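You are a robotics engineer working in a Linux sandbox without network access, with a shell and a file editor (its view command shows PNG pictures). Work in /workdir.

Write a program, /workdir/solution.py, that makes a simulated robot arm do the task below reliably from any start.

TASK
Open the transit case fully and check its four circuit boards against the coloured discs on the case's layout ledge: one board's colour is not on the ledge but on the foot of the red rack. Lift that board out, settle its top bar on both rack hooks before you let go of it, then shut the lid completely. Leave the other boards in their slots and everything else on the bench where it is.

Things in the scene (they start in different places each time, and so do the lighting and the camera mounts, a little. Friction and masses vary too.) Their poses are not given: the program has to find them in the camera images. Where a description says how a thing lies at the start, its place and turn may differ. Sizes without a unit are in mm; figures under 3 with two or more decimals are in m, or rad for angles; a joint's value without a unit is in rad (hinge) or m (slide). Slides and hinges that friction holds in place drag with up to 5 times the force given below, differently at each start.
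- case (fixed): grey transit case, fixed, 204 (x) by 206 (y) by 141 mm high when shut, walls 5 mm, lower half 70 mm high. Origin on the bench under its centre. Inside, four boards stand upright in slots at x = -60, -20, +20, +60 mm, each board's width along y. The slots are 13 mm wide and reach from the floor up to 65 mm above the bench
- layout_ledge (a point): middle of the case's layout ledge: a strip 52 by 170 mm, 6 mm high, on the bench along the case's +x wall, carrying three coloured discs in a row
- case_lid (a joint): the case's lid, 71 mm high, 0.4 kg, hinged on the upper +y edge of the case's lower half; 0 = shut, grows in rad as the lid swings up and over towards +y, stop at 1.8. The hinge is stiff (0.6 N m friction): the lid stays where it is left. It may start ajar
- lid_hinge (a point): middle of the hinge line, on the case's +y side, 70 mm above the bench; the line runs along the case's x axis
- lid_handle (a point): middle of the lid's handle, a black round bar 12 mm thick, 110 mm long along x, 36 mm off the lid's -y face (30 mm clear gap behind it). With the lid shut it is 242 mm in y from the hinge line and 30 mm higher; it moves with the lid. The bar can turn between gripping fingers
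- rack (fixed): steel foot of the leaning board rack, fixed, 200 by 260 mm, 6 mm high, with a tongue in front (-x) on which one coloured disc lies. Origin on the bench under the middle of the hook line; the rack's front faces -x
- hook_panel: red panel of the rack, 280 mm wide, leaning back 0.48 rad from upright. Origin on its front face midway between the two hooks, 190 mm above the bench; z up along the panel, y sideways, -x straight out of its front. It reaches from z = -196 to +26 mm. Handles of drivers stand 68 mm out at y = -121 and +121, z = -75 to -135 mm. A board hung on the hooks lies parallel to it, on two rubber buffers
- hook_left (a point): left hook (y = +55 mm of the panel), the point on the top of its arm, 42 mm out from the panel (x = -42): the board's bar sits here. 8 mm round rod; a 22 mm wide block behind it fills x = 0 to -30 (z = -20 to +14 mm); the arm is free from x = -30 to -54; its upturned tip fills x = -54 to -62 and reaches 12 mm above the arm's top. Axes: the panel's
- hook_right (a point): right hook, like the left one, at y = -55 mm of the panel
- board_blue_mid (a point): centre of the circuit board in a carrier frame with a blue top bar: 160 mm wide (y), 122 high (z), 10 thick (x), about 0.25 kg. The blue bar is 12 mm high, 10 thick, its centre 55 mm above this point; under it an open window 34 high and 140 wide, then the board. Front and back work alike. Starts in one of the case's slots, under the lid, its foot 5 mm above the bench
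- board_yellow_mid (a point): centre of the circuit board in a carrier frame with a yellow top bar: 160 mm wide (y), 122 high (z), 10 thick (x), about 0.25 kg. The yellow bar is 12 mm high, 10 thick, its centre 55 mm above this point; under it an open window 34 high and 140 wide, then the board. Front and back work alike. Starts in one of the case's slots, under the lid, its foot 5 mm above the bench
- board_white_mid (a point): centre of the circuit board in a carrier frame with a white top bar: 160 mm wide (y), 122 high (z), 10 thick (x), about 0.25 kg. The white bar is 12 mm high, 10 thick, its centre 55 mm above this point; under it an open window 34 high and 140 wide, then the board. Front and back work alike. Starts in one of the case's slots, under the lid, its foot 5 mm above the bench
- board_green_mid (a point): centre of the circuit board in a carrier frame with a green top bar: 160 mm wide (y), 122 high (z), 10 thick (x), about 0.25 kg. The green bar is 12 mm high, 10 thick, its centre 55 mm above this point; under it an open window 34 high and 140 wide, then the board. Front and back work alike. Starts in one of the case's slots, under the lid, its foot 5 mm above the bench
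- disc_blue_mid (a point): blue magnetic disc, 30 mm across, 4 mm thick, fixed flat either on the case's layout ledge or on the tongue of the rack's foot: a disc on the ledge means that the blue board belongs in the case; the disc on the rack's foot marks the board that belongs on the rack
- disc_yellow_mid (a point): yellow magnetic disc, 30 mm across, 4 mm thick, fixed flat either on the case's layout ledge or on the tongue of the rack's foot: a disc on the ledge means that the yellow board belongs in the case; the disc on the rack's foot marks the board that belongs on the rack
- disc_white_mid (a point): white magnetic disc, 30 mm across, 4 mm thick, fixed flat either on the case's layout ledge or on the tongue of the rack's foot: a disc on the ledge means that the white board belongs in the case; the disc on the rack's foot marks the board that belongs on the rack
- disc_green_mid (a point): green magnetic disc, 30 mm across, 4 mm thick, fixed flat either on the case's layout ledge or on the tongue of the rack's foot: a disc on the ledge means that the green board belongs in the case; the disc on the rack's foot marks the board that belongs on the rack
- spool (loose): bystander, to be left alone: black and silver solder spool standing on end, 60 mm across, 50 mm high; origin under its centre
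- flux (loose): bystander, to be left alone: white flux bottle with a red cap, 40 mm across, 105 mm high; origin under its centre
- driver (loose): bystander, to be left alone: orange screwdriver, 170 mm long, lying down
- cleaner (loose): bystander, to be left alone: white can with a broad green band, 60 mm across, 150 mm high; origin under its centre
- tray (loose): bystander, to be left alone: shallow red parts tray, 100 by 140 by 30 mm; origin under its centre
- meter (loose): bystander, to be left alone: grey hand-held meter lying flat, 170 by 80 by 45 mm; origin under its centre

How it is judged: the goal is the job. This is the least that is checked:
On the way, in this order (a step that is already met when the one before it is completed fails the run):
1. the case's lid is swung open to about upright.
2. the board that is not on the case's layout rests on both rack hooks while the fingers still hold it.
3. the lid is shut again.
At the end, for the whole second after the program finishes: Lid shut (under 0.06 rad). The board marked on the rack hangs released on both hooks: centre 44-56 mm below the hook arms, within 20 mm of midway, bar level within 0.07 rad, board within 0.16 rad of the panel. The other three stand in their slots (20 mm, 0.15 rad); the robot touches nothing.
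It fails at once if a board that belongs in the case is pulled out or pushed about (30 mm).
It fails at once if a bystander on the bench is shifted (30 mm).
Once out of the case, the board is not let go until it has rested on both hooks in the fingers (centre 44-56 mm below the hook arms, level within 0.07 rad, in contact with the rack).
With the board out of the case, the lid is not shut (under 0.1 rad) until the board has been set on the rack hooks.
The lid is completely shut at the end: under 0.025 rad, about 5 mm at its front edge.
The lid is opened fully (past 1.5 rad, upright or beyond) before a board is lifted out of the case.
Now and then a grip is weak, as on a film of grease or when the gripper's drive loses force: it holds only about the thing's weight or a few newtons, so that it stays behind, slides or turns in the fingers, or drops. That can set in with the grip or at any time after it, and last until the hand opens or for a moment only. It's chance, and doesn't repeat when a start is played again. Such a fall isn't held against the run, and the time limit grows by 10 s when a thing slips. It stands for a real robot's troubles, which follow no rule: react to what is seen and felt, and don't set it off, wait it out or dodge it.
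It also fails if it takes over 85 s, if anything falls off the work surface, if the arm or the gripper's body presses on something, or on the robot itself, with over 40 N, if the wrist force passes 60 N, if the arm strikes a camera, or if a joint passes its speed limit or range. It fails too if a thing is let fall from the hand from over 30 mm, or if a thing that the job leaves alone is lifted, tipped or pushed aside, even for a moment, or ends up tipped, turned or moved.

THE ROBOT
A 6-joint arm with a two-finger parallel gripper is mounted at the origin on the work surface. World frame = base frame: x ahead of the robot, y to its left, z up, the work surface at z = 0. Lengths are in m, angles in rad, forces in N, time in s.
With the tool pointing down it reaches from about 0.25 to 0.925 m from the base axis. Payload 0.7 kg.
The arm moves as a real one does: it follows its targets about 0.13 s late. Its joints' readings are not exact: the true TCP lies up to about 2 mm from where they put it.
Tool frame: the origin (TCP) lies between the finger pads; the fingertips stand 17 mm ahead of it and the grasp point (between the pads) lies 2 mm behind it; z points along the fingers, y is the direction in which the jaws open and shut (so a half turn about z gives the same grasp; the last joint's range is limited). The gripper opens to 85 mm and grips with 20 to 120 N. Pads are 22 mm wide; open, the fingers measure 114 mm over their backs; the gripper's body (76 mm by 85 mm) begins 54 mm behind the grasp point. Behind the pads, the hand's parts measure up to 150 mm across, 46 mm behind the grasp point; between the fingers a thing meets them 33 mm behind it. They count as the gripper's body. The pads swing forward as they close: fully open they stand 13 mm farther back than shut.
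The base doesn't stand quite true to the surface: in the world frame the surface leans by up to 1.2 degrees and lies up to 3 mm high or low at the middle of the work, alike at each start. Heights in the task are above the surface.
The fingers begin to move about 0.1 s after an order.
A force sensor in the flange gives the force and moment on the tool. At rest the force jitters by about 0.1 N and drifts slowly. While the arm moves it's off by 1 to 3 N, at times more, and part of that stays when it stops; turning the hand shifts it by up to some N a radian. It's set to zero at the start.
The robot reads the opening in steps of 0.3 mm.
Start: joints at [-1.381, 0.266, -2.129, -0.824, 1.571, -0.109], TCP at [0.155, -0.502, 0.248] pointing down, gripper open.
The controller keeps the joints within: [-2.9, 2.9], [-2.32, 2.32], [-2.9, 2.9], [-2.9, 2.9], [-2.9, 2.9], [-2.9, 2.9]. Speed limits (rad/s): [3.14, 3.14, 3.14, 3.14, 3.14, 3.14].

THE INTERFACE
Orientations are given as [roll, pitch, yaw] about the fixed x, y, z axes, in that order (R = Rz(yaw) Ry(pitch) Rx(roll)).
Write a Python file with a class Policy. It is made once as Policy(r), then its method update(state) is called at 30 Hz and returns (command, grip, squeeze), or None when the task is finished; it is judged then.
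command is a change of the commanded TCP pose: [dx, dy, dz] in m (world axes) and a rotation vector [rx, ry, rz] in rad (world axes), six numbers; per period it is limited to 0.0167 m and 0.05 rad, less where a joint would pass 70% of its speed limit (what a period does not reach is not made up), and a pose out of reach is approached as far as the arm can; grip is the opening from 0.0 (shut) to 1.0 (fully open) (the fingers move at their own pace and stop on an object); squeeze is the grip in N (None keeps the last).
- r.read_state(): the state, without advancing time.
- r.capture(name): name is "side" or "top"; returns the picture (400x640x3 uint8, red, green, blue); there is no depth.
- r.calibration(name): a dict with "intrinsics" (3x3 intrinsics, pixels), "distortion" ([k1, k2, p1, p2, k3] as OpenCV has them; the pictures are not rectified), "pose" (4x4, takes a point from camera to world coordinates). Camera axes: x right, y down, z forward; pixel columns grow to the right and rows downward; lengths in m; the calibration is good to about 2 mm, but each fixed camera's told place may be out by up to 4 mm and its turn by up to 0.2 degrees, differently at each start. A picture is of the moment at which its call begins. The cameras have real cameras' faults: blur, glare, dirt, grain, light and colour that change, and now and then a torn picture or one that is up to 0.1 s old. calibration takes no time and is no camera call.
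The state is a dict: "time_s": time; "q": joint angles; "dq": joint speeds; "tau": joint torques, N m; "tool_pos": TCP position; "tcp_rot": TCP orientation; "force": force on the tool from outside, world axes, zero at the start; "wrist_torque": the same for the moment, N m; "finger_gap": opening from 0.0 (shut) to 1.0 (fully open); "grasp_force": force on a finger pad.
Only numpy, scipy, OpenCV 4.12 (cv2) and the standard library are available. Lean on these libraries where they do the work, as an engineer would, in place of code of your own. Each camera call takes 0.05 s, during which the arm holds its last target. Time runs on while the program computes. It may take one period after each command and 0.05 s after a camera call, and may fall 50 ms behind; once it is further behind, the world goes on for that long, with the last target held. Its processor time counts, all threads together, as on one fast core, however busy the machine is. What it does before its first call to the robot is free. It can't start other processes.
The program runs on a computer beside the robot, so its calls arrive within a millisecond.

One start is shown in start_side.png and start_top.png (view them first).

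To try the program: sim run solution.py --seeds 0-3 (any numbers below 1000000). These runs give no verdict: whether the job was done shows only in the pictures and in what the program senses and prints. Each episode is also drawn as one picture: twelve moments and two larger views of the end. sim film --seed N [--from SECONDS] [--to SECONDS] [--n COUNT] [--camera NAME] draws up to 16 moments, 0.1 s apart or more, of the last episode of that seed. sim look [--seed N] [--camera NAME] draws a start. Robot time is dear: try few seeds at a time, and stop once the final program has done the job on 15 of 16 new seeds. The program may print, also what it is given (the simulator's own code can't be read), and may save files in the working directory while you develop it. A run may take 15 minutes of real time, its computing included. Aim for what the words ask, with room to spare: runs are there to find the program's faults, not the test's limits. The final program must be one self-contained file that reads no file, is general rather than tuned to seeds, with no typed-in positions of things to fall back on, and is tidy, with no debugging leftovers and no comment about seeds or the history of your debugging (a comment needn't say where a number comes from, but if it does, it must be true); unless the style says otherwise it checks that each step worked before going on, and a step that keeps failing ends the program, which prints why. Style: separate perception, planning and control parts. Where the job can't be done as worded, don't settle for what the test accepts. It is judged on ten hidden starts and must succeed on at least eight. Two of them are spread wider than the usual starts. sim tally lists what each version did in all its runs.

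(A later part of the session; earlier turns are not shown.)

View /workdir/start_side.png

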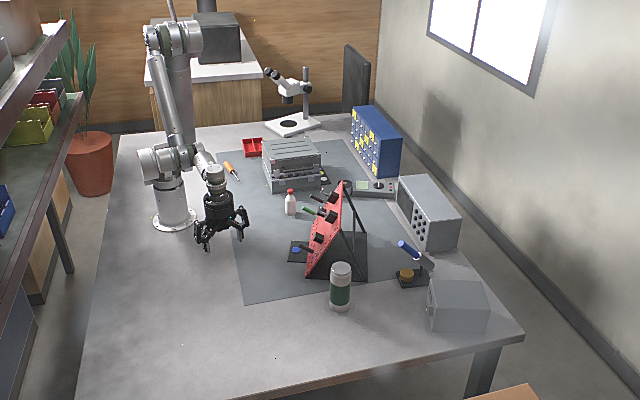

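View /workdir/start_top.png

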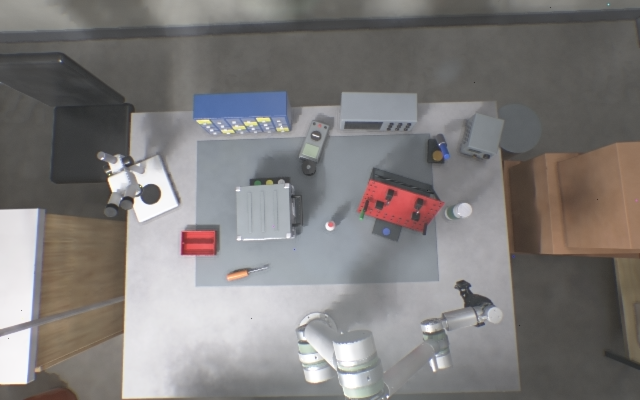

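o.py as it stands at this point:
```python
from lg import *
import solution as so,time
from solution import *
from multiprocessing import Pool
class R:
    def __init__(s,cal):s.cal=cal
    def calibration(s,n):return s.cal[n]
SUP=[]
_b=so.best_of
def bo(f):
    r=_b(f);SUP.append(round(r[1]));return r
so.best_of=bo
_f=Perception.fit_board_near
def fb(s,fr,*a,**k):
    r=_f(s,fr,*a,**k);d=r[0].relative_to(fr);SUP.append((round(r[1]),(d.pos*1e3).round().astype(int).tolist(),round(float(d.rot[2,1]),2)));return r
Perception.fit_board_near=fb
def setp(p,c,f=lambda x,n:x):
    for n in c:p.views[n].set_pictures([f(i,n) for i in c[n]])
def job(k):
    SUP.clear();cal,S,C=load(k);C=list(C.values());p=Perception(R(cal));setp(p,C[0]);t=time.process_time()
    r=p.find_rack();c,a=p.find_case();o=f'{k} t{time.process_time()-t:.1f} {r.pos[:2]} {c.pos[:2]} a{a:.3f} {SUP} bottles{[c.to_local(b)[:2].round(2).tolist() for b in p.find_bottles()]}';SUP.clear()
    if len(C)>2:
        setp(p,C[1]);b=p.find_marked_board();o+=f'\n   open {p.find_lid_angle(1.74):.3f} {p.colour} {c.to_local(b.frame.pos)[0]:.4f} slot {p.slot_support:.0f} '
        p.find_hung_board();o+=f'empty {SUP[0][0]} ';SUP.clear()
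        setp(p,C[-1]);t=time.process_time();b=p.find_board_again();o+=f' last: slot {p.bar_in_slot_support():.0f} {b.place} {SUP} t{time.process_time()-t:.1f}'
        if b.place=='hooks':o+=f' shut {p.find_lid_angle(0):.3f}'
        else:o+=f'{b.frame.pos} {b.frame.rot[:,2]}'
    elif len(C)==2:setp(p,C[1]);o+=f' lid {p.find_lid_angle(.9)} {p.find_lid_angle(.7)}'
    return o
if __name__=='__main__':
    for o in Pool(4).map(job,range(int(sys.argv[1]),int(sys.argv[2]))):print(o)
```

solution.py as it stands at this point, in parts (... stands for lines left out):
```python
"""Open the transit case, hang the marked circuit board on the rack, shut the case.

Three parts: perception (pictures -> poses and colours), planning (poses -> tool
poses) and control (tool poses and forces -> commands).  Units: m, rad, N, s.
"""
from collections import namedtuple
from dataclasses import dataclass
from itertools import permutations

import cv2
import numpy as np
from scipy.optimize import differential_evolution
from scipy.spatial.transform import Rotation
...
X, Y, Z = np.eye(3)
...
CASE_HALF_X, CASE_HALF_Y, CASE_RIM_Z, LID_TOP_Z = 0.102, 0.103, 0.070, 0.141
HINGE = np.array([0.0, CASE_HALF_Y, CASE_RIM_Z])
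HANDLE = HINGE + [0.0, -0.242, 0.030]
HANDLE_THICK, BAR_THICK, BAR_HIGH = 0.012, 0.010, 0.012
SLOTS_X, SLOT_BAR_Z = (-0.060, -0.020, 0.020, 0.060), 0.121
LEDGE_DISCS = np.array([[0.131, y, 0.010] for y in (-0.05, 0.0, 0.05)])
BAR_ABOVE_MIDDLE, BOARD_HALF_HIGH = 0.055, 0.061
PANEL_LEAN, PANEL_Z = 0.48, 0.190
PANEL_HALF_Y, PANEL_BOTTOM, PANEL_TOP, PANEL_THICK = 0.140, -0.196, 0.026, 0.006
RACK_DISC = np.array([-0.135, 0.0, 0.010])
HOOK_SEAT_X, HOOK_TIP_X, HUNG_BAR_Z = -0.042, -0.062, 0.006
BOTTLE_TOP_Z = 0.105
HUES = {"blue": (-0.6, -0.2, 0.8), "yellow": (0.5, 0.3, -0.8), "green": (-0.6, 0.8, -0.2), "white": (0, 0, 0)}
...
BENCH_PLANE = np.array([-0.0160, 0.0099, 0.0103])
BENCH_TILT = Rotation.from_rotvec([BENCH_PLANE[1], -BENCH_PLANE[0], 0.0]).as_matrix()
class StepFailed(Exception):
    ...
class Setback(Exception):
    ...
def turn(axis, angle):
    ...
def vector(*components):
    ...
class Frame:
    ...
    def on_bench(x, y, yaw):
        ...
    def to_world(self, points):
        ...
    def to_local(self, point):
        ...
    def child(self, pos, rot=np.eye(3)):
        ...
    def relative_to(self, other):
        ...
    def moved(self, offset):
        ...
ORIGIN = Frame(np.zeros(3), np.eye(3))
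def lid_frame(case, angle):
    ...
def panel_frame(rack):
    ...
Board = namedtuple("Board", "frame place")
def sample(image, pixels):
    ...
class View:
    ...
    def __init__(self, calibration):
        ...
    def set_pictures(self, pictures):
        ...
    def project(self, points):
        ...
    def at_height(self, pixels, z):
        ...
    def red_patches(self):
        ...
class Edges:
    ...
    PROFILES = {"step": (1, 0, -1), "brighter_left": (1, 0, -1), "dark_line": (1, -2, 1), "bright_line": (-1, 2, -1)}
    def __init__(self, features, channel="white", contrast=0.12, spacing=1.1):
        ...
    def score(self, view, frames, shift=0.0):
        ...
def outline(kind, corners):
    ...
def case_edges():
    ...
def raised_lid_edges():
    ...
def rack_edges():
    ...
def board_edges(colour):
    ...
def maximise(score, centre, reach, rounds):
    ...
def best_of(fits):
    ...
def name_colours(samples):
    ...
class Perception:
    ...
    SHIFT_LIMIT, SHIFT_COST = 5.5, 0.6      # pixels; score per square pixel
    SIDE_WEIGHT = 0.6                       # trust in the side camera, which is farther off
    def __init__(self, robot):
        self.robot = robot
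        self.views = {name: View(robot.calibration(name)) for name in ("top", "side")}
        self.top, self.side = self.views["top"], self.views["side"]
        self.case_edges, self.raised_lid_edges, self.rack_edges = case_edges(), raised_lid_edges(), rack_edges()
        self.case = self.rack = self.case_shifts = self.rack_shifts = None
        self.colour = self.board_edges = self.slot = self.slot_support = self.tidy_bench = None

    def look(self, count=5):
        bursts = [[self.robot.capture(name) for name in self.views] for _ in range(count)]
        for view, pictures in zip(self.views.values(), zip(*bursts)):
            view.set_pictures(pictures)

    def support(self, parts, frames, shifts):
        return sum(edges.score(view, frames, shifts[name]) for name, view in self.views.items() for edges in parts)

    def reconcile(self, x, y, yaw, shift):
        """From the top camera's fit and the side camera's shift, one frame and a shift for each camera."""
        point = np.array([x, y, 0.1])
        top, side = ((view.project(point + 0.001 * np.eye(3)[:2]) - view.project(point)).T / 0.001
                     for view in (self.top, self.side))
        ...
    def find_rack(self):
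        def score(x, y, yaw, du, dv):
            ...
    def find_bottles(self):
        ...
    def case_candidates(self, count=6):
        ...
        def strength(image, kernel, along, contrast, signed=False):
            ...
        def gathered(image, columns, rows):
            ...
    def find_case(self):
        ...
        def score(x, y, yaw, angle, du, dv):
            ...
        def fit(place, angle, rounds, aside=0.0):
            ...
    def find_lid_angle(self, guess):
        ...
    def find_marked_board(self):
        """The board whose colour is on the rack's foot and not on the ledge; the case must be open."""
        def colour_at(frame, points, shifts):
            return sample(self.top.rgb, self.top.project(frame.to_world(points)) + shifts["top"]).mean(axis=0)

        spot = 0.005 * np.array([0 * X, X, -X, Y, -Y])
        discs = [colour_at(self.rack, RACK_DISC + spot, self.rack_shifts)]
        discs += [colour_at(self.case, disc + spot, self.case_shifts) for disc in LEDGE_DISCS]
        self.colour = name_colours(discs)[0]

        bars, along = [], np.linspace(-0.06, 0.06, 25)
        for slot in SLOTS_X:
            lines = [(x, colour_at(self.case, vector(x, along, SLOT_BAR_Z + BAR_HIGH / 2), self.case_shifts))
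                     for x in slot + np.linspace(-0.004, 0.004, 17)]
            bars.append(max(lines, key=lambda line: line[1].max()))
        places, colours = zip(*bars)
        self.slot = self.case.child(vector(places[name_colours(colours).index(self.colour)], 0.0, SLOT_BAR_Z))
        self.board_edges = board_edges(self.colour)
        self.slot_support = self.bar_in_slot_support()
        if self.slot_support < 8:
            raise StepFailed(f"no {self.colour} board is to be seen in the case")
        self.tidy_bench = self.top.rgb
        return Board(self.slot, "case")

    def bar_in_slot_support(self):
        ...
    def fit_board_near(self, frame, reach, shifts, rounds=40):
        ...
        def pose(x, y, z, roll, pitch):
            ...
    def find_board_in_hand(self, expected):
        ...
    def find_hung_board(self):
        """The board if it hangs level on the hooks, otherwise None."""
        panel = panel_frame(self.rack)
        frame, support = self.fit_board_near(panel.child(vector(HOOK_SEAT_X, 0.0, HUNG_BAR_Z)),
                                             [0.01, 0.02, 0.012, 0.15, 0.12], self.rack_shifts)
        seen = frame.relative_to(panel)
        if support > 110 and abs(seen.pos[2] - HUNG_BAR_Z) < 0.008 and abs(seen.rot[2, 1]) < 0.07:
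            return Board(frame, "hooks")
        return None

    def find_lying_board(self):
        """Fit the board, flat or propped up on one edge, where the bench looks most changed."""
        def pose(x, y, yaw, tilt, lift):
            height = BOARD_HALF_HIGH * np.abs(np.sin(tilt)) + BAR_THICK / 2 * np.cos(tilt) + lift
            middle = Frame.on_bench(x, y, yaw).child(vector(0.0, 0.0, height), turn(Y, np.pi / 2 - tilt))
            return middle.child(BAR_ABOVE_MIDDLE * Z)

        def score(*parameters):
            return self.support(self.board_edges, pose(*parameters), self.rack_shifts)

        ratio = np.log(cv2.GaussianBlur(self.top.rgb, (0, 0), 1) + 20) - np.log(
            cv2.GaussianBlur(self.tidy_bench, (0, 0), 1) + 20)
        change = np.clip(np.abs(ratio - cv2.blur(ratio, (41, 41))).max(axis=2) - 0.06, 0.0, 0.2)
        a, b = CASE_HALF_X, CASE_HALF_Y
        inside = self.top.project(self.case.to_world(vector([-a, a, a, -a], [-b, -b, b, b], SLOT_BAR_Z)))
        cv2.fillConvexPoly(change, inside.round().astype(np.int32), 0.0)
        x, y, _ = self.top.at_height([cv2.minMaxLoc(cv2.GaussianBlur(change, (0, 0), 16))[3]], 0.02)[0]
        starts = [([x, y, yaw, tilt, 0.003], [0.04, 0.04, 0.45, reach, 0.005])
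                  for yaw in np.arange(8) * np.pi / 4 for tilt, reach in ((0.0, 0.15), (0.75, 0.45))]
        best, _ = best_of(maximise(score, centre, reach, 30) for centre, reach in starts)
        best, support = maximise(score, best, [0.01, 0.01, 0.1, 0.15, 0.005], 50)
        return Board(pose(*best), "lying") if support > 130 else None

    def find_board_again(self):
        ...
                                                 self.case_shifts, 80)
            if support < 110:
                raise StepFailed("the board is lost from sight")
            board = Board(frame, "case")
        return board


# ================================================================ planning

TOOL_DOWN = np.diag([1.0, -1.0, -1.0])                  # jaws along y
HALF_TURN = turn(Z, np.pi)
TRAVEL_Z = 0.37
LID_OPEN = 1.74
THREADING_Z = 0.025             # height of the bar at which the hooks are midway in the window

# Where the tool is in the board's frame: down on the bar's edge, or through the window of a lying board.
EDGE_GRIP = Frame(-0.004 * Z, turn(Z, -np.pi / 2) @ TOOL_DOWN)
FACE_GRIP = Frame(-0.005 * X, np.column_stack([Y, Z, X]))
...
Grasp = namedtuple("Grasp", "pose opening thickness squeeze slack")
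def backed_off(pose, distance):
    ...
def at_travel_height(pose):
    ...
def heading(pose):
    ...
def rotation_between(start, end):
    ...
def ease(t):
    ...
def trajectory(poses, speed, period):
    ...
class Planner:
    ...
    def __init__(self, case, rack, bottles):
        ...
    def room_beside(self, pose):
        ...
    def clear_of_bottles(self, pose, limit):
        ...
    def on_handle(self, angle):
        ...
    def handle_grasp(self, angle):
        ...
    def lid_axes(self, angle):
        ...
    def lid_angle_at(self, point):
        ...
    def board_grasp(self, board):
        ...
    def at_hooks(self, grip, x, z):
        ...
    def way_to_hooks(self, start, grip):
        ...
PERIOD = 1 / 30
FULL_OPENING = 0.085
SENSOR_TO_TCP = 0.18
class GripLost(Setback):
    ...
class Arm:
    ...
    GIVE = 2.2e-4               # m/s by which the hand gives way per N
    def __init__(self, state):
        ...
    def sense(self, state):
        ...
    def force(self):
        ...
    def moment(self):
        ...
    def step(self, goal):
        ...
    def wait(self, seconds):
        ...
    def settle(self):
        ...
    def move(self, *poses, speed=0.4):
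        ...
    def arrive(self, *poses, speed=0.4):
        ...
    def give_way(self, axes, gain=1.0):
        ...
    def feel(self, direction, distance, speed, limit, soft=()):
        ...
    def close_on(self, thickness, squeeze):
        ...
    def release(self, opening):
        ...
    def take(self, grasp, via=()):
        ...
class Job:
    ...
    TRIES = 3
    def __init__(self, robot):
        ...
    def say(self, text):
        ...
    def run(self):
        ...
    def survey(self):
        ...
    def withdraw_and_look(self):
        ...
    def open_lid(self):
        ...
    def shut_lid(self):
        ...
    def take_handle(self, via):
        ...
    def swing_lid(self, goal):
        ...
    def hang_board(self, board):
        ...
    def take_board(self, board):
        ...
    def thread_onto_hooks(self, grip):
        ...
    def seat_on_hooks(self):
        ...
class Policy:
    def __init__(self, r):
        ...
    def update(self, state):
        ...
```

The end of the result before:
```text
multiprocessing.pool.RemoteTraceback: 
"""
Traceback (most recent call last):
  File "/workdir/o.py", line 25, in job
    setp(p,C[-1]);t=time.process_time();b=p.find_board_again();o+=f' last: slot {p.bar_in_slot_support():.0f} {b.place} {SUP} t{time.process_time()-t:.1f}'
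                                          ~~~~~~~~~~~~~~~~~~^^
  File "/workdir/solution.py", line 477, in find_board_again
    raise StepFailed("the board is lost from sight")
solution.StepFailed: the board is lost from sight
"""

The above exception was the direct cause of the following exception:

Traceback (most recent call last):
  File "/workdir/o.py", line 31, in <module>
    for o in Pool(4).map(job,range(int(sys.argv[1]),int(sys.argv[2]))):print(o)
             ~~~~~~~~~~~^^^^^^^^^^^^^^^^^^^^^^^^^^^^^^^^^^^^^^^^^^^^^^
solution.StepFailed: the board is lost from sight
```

```bash
cd /workdir; python3 - <<'E'
s=open('o.py').read()
s=s.replace("t=time.process_time();b=p.find_board_again();o+=","t=time.process_time()\n        try:b=p.find_board_again()\n        except StepFailed:b=Board(ORIGIN,'LOST')\n        o+=")
s=s.replace("def bo(f):","_m=so.maximise\ndef mx(sc,c,r,n):\n    o=_m(sc,c,r,n)\n    if n==50:SUP.append(('fin',o[0].round(3).tolist(),round(o[1])))\n    return o\nso.maximise=mx\ndef bo(f):")
open('o.py','w').write(s)
E
OPENBLAS_NUM_THREADS=1 python3 o.py 0 19
```

```text
0 t1.7 [ 0.5887 -0.2546] [0.5693 0.2403] a0.197 [311, 466] bottles[[-0.17, -0.34], [0.11, -1.53]]
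   open 1.766 white -0.0215 slot 44 empty 52  last: slot 2 hooks [(152, [5, -5, 2], 0.03)] t0.0 shut 0.006
1 t1.7 [ 0.5795 -0.3725] [0.5393 0.1321] a0.163 [317, 505] bottles[[-0.77, 1.05], [-0.14, -0.18], [-0.23, 0.18]]
   open 1.738 green -0.0200 slot 23 empty 42  last: slot -0 hooks [(129, [4, 2, 0], -0.0)] t0.1 shut 0.000
2 t1.6 [ 0.4968 -0.2702] [0.4433 0.2938] a0.122 [312, 464] bottles[[-0.02, -0.34], [0.16, -1.58]]
   open 1.758 green 0.0200 slot 27 empty 45  last: slot 0 hooks [(130, [3, -1, 4], 0.0)] t0.0 shut 0.002
3 t1.6 [ 0.5608 -0.3031] [0.4974 0.1669] a0.138 [316, 490] bottles[[-0.1, -0.24]]
   open 1.754 white -0.0220 slot 43 empty 48  last: slot -1 hooks [(118, [4, -1, 3], 0.01)] t0.0 shut 0.000
4 t1.7 [ 0.5016 -0.4085] [0.4987 0.1295] a0.079 [304, 503] bottles[[-0.21, 0.14], [-0.08, -0.16]]
   open 1.758 blue -0.0210 slot 25 empty 53  last: slot 0 hooks [(130, [10, 1, -5], -0.02)] t0.1 shut 0.006
5 t1.7 [ 0.4891 -0.3316] [0.4504 0.1993] a0.023 [312, 483] bottles[[-0.22, 0.11], [-0.03, -0.26]]
   open 1.754 blue -0.0605 slot 33 empty 37  last: slot -0 hooks [(112, [3, -1, 4], 0.01)] t0.0 shut 0.010
6 t1.6 [ 0.4707 -0.3633] [0.4573 0.1927] a0.180 [322, 488] bottles[[-0.08, -0.26]]
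   open 1.746 white 0.0595 slot 47 empty 47  last: slot -2 hooks [(167, [3, 2, 7], -0.01)] t0.0 shut 0.010
7 t1.7 [ 0.5174 -0.251 ] [0.469  0.2513] a0.166 [285, 443] bottles[[-0.07, -0.3]]
   open 1.754 white 0.0200 slot 44 empty 51  last: slot 2 hooks [(111, [9, 0, 1], 0.02)] t0.0 shut 0.006
8 t1.6 [ 0.5611 -0.3871] [0.4819 0.1987] a0.036 [311, 482] bottles[[-0.12, -0.22], [-0.07, -1.54]]
   open 1.730 blue -0.0615 slot 26 empty 44  last: slot 0 hooks [(156, [5, 2, 2], -0.01)] t0.0 shut 0.010
9 t1.9 [ 0.5198 -0.3006] [0.4752 0.1672] a0.044 [336, 475] bottles[[-0.1, -0.2]]
   open 1.750 yellow 0.0605 slot 32 empty 47  last: slot -0 hooks [(154, [4, 3, 1], 0.0)] t0.0 shut 0.006
10 t1.8 [ 0.5468 -0.2522] [0.5179 0.2239] a0.026 [303, 477] bottles[[-0.3, 0.04], [0.14, -1.54], [-0.09, -0.29]]
   open 1.766 green 0.0195 slot 22 empty 44  last: slot 0 hooks [(150, [4, 2, 3], -0.0)] t0.0 shut 0.010
11 t1.6 [ 0.5003 -0.2456] [0.5218 0.2854] a0.073 [285, 383] bottles[[-0.11, -0.3]]
12 t1.7 [ 0.5213 -0.3075] [0.4741 0.164 ] a0.022 [297, 462] bottles[[-0.03, -0.22], [0.33, -1.44]]
   open 1.754 yellow -0.0210 slot 32 empty 41  last: slot 0 hooks [(131, [2, 1, 2], -0.01)] t0.0 shut 0.010
13 t1.7 [ 0.5286 -0.2171] [0.5609 0.2784] a0.095 [250, 462] bottles[[-0.14, -0.28], [-0.26, 0.01], [0.12, -1.57]]
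   open 1.770 white -0.0615 slot 46 empty 46  last: slot -6 hooks [(130, [8, 1, 1], 0.01)] t0.0 shut 0.002
14 t1.7 [ 0.4854 -0.3717] [0.4854 0.1837] a0.145 [286, 481] bottles[[0.86, 0.9], [0.66, -1.1], [-0.21, 0.14], [-0.11, -0.22], [0.87, 1.02], [0.84, 0.72], [-0.08, -1.49], [0.85, 0.82]]
   open 1.754 white 0.0610 slot 48 empty 49  last: slot -2 hooks [(136, [5, -1, 6], -0.01)] t0.0 shut 0.002
15 t1.7 [ 0.5618 -0.3144] [0.5016 0.1555] a0.086 [317, 499] bottles[[-0.1, -0.26]]
   open 1.762 blue 0.0595 slot 33 empty 42  last: slot 0 lying [(40, [10, -10, 12], -0.02), 174, ('fin', [0.438, -0.1, 3.096, -0.008, 0.001], 174)] t1.1[ 0.3828 -0.0976  0.0094] [-0.9989  0.0456  0.0083]
16 t1.7 [ 0.5683 -0.36  ] [0.5318 0.2189] a0.128 [318, 460] bottles[[-0.26, 0.07], [-0.16, -0.25]]
   open 1.726 blue -0.0640 slot 31 empty 44  last: slot 0 lying [(46, [1, -5, 12], -0.05), 190, ('fin', [0.391, -0.185, 2.902, 0.007, 0.005], 190)] t1.1[ 0.338  -0.1724  0.0138] [-0.9711  0.2374  0.0251]
17 t1.9 [ 0.4755 -0.2945] [0.4615 0.2083] a0.065 [287, 452] bottles[[-0.06, -0.23]]
   open 1.762 green -0.0205 slot 26 empty 43  last: slot 1 LOST [(45, [6, -3, 3], -0.11), 110, ('fin', [0.394, -0.245, -0.005, 0.942, 0.003], 110), (88, [30, -15, 28], 0.23)] t1.1[0. 0. 0.] [0. 0. 1.]
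18 t1.7 [ 0.6233 -0.3099] [0.5384 0.1684] a0.118 [306, 435] bottles[[0.7, -0.64], [-0.72, 0.85], [-0.27, 0.15], [-0.16, -0.23], [-0.72, 0.9]] lid 0.9340000000000004 0.9340000000000005
```

```bash
cd /workdir; python3 - <<'E'
s=open('solution.py').read()
s=s.replace("from dataclasses import","from copy import copy\nfrom dataclasses import")
s=s.replace("self.slot_support = self.tidy_bench = None","self.slot_support = self.earlier_views = None")
s=s.replace("        self.tidy_bench = self.top.rgb\n","        self.earlier_views = {name: copy(view) for name, view in self.views.items()}\n")
s=s.replace('''    def support(self, parts, frames, shifts):
        return sum(edges.score(view, frames, shifts[name]) for name, view in self.views.items() for edges in parts)
''','''    def support(self, parts, frames, shifts, views=None):
        return sum(edges.score(view, frames, shifts[name])
                   for name, view in (views or self.views).items() for edges in parts)
''')
s=s.replace('''        seen = frame.relative_to(panel)
        if support > 110 and abs(seen.pos[2] - HUNG_BAR_Z) < 0.008 and abs(seen.rot[2, 1]) < 0.07:
            return Board(frame, "hooks")
        return None
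''','''        seen = frame.relative_to(panel)
        if support < 80 or abs(seen.rot[2, 1]) > 0.09:
            return None
        return Board(panel.child(vector(HOOK_SEAT_X + 0.003, seen.pos[1], HUNG_BAR_Z)), "hooks")
''')
s=s.replace('''        ratio = np.log(cv2.GaussianBlur(self.top.rgb, (0, 0), 1) + 20) - np.log(
            cv2.GaussianBlur(self.tidy_bench, (0, 0), 1) + 20)
''','''        now, earlier = (cv2.GaussianBlur(view.rgb, (0, 0), 1) + 20 for view in (self.top, self.earlier_views["top"]))
        ratio = np.log(now / earlier)
''')
a=s.index("        best, support = maximise(score, best, [0.01");b=s.index("\n\n# ================================================================ planning")
s=s[:a]+'''        best, _ = maximise(score, best, [0.01, 0.01, 0.1, 0.15, 0.005], 50)
        return Board(pose(*best), "lying")

    def find_raised_board(self):
        """Fit the board standing in the case but not down in its slot."""
        frame, _ = self.fit_board_near(self.slot.moved(0.035 * Z), [0.03, 0.02, 0.04, 0.3, 0.4], self.case_shifts, 80)
        return Board(frame, "case")

    def novelty(self, board):
        """Support for a board that the picture did not give before the board was taken."""
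        frames = board.frame.child(np.zeros((1, 3)))
        shifts = self.case_shifts if board.place == "case" else self.rack_shifts
        now, earlier = (self.support(self.board_edges, frames, shifts, views)[0]
                        for views in (self.views, self.earlier_views))
        return now - max(earlier, 0.0)

    def find_board_again(self):
        """Where the board is after it has left the fingers."""
        board = self.find_hung_board()
        if board is not None:
            return board
        if self.bar_in_slot_support() > 0.7 * self.slot_support:
            return Board(self.slot, "case")
        board = max(self.find_lying_board(), self.find_raised_board(), key=self.novelty)
        if self.novelty(board) < 50:
            raise StepFailed("the board is lost from sight")
        return board
'''+s[b:]
open('solution.py','w').write(s)
s=open('o.py').read()
s=s.replace("def setp","_n=Perception.novelty\ndef nv(s,b):\n    r=_n(s,b);SUP.append((b.place,round(r)));return r\nPerception.novelty=nv\ndef setp")
open('o.py','w').write(s)
E
cat >> wrap.py <<'E'
_fh=Perception.find_board_in_hand
def _dbg_fh(s,e):
    f=_fh(s,e);d=f.relative_to(e);print('   inhand',(d.pos*1e3).round(1),round(d.rot[2,1],3));return f
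Perception.find_board_in_hand=_dbg_fh
_fb=Perception.fit_board_near
def _dbg_fb(s,fr,*a):
    r=_fb(s,fr,*a);d=r[0].relative_to(fr);print('   fit',round(r[1]),(d.pos*1e3).round(),round(d.rot[2,1],2));return r
Perception.fit_board_near=_dbg_fb
_fe=Arm.feel
def _dbg_fe(s,d,*a,**k):
    p=s.pose.pos;r=yield from _fe(s,d,*a,**k)
    if r:print('   %.1f touch after %.1f of %.0f'%(s.state['time_s'],(s.pose.pos-p)@d*1e3,a[0]*1e3))
    return r
Arm.feel=_dbg_fe
E
OPENBLAS_NUM_THREADS=1 python3 o.py 15 18
rm -r inj; mkdir inj; (cat solution.py wrap.py inj.py; echo "PLAN=[(2,3.2,.4,.013),(2,0.3,.8,.013),(2,4.4,.4,.013),(1,1.8,.8,.024)]") > dev.py; sim run dev.py --seeds 19-22
```

```text
15 t1.8 [ 0.5618 -0.3144] [0.5016 0.1555] a0.086 [317, 499] bottles[[-0.1, -0.26]]
   open 1.762 blue 0.0595 slot 33 empty 42  last: slot 0 lying [(40, [10, -10, 12], -0.02), 174, ('fin', [0.438, -0.1, 3.096, -0.008, 0.001], 174), (97, [-28, -15, -20], 0.29), ('lying', 161), ('case', -3), ('lying', 161)] t1.1[ 0.3828 -0.0976  0.0094] [-0.9989  0.0456  0.0083]
16 t1.7 [ 0.5683 -0.36  ] [0.5318 0.2189] a0.128 [318, 460] bottles[[-0.26, 0.07], [-0.16, -0.25]]
   open 1.726 blue -0.0640 slot 31 empty 44  last: slot 0 lying [(46, [1, -5, 12], -0.05), 190, ('fin', [0.391, -0.185, 2.902, 0.007, 0.005], 190), (86, [22, -2, 40], -0.03), ('lying', 187), ('case', 2), ('lying', 187)] t1.2[ 0.338  -0.1724  0.0138] [-0.9711  0.2374  0.0251]
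17 t2.0 [ 0.4755 -0.2945] [0.4615 0.2083] a0.065 [287, 452] bottles[[-0.06, -0.23]]
   open 1.762 green -0.0205 slot 26 empty 43  last: slot 1 lying [(45, [6, -3, 3], -0.11), 110, ('fin', [0.394, -0.245, -0.005, 0.942, 0.003], 110), (88, [30, -15, 28], 0.23), ('lying', 72), ('case', 1), ('lying', 72)] t1.1[ 0.4279 -0.2459  0.1008] [ 0.6012 -0.0106  0.799 ]
seed 19: ran (32.62 s, 2.7 s of it while the program computed)
  peaks (forces smoothed over 0.04 s; joint_speed as a share of its limit): {'wrist_N': 44.66, 'joint_speed': 0.59}
  printed:
    LOG 19
    FAULT (2, 3.2, 0.4, 0.013)
     17.2 s  the lid is open (1.74 rad)
     17.2 s  the green board belongs on the rack
     26.7 s  hanging the board: it slipped out of the fingers
       fit 47 [  9. -18.  -7.] -0.0
       fit 91 [-30. -16.  25.] 0.22
     29.8 s  the board is found again: lying
     32.6 s  stopped: the hand ran into something
seed 20: ran (63.48 s, 1.92 s of it while the program computed)
  peaks (forces smoothed over 0.04 s; joint_speed as a share of its limit): {'wrist_N': 32.19, 'joint_speed': 0.49}
  printed:
    LOG 20
    FAULT (2, 0.3, 0.8, 0.013)
     16.8 s  the lid is open (1.72 rad)
     16.8 s  the white board belongs on the rack
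     23.7 s  hanging the board: it slipped out of the fingers
       fit 45 [ 2. 14. -7.] 0.0
     27.2 s  the board is found again: case
       fit 103 [-2.  0.  4.] -0.0
       fit 103 [-2. -0. 12.] 0.0
       fit 87 [-1.  2. 10.] 0.2
       fit 82 [ 1. -2. 12.] -0.2
       inhand [0. 0. 0.] 0.0
       41.9 touch after 42.8 of 56
       43.8 touch after 20.1 of 32
       fit 153 [ 5. -1.  6.] -0.02
     47.5 s  the board hangs on both hooks
       58.5 touch after 4.5 of 20
     61.9 s  the lid is shut (0.004 rad)
seed 21: ran (74.71 s, 3.17 s of it while the program computed)
  peaks (forces smoothed over 0.04 s; joint_speed as a share of its limit): {'wrist_N': 31.63, 'joint_speed': 0.7}
  printed:
    LOG 21
    FAULT (2, 4.4, 0.4, 0.013)
     18.1 s  the lid is open (1.76 rad)
     18.1 s  the blue board belongs on the rack
       fit 12 [ 6. -5. -3.] -0.04
       fit 28 [  3. -14. -11.] -0.01
       fit 27 [-3. -7. 11.] 0.11
       fit 30 [ -1.  19. -14.] -0.2
       inhand [ -0.6  22.2 -13.1] 0.1
     29.1 s  hanging the board: it slipped out of the fingers
       fit 49 [  7. -20.  11.] -0.0
       fit 85 [-28.  19. -19.] 0.07
     32.7 s  the board is found again: lying
       39.5 touch after 22.8 of 32
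       fit 94 [-3.  0.  3.] -0.01
       fit 94 [-3. -1. 10.] 0.01
       fit 80 [-3.  2. 10.] 0.2
       fit 93 [ 2. -5.  3.] -0.2
       inhand [0. 0. 0.] -0.0
       50.0 touch after 45.3 of 56
       51.8 touch after 18.2 of 32
       fit 127 [4. 2. 5.] -0.02
     57.5 s  the board hangs on both hooks
       69.6 touch after 14.1 of 20
     73.1 s  the lid is shut (0.002 rad)
seed 22: ran (59.12 s, 1.88 s of it while the program computed)
  peaks (forces smoothed over 0.04 s; joint_speed as a share of its limit): {'wrist_N': 29.17, 'joint_speed': 0.59}
  printed:
    LOG 22
    FAULT (1, 1.8, 0.8, 0.024)
     10.4 s  opening the lid: it slipped out of the fingers
     23.7 s  the lid is open (1.72 rad)
     23.7 s  the blue board belongs on the rack
       fit 117 [-2.  3.  3.] -0.0
       fit 117 [-2.  3. 11.] 0.0
       fit 105 [-1.  6.  9.] 0.2
       fit 103 [ 0. -1.  7.] -0.2
       inhand [0. 0. 0.] -0.0
       37.6 touch after 43.2 of 56
       39.5 touch after 18.3 of 32
       fit 156 [ 6. -3.  3.] 0.02
     43.3 s  the board hangs on both hooks
       54.1 touch after 5.7 of 20
     57.5 s  the lid is shut (0.001 rad)
seed 19 drawn, picture: /workdir/pics/film_36_19.png
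seed 20 drawn, picture: /workdir/pics/film_36_20.png
seed 21 drawn, picture: /workdir/pics/film_36_21.png
seed 22 drawn, picture: /workdir/pics/film_36_22.png
4 run
```

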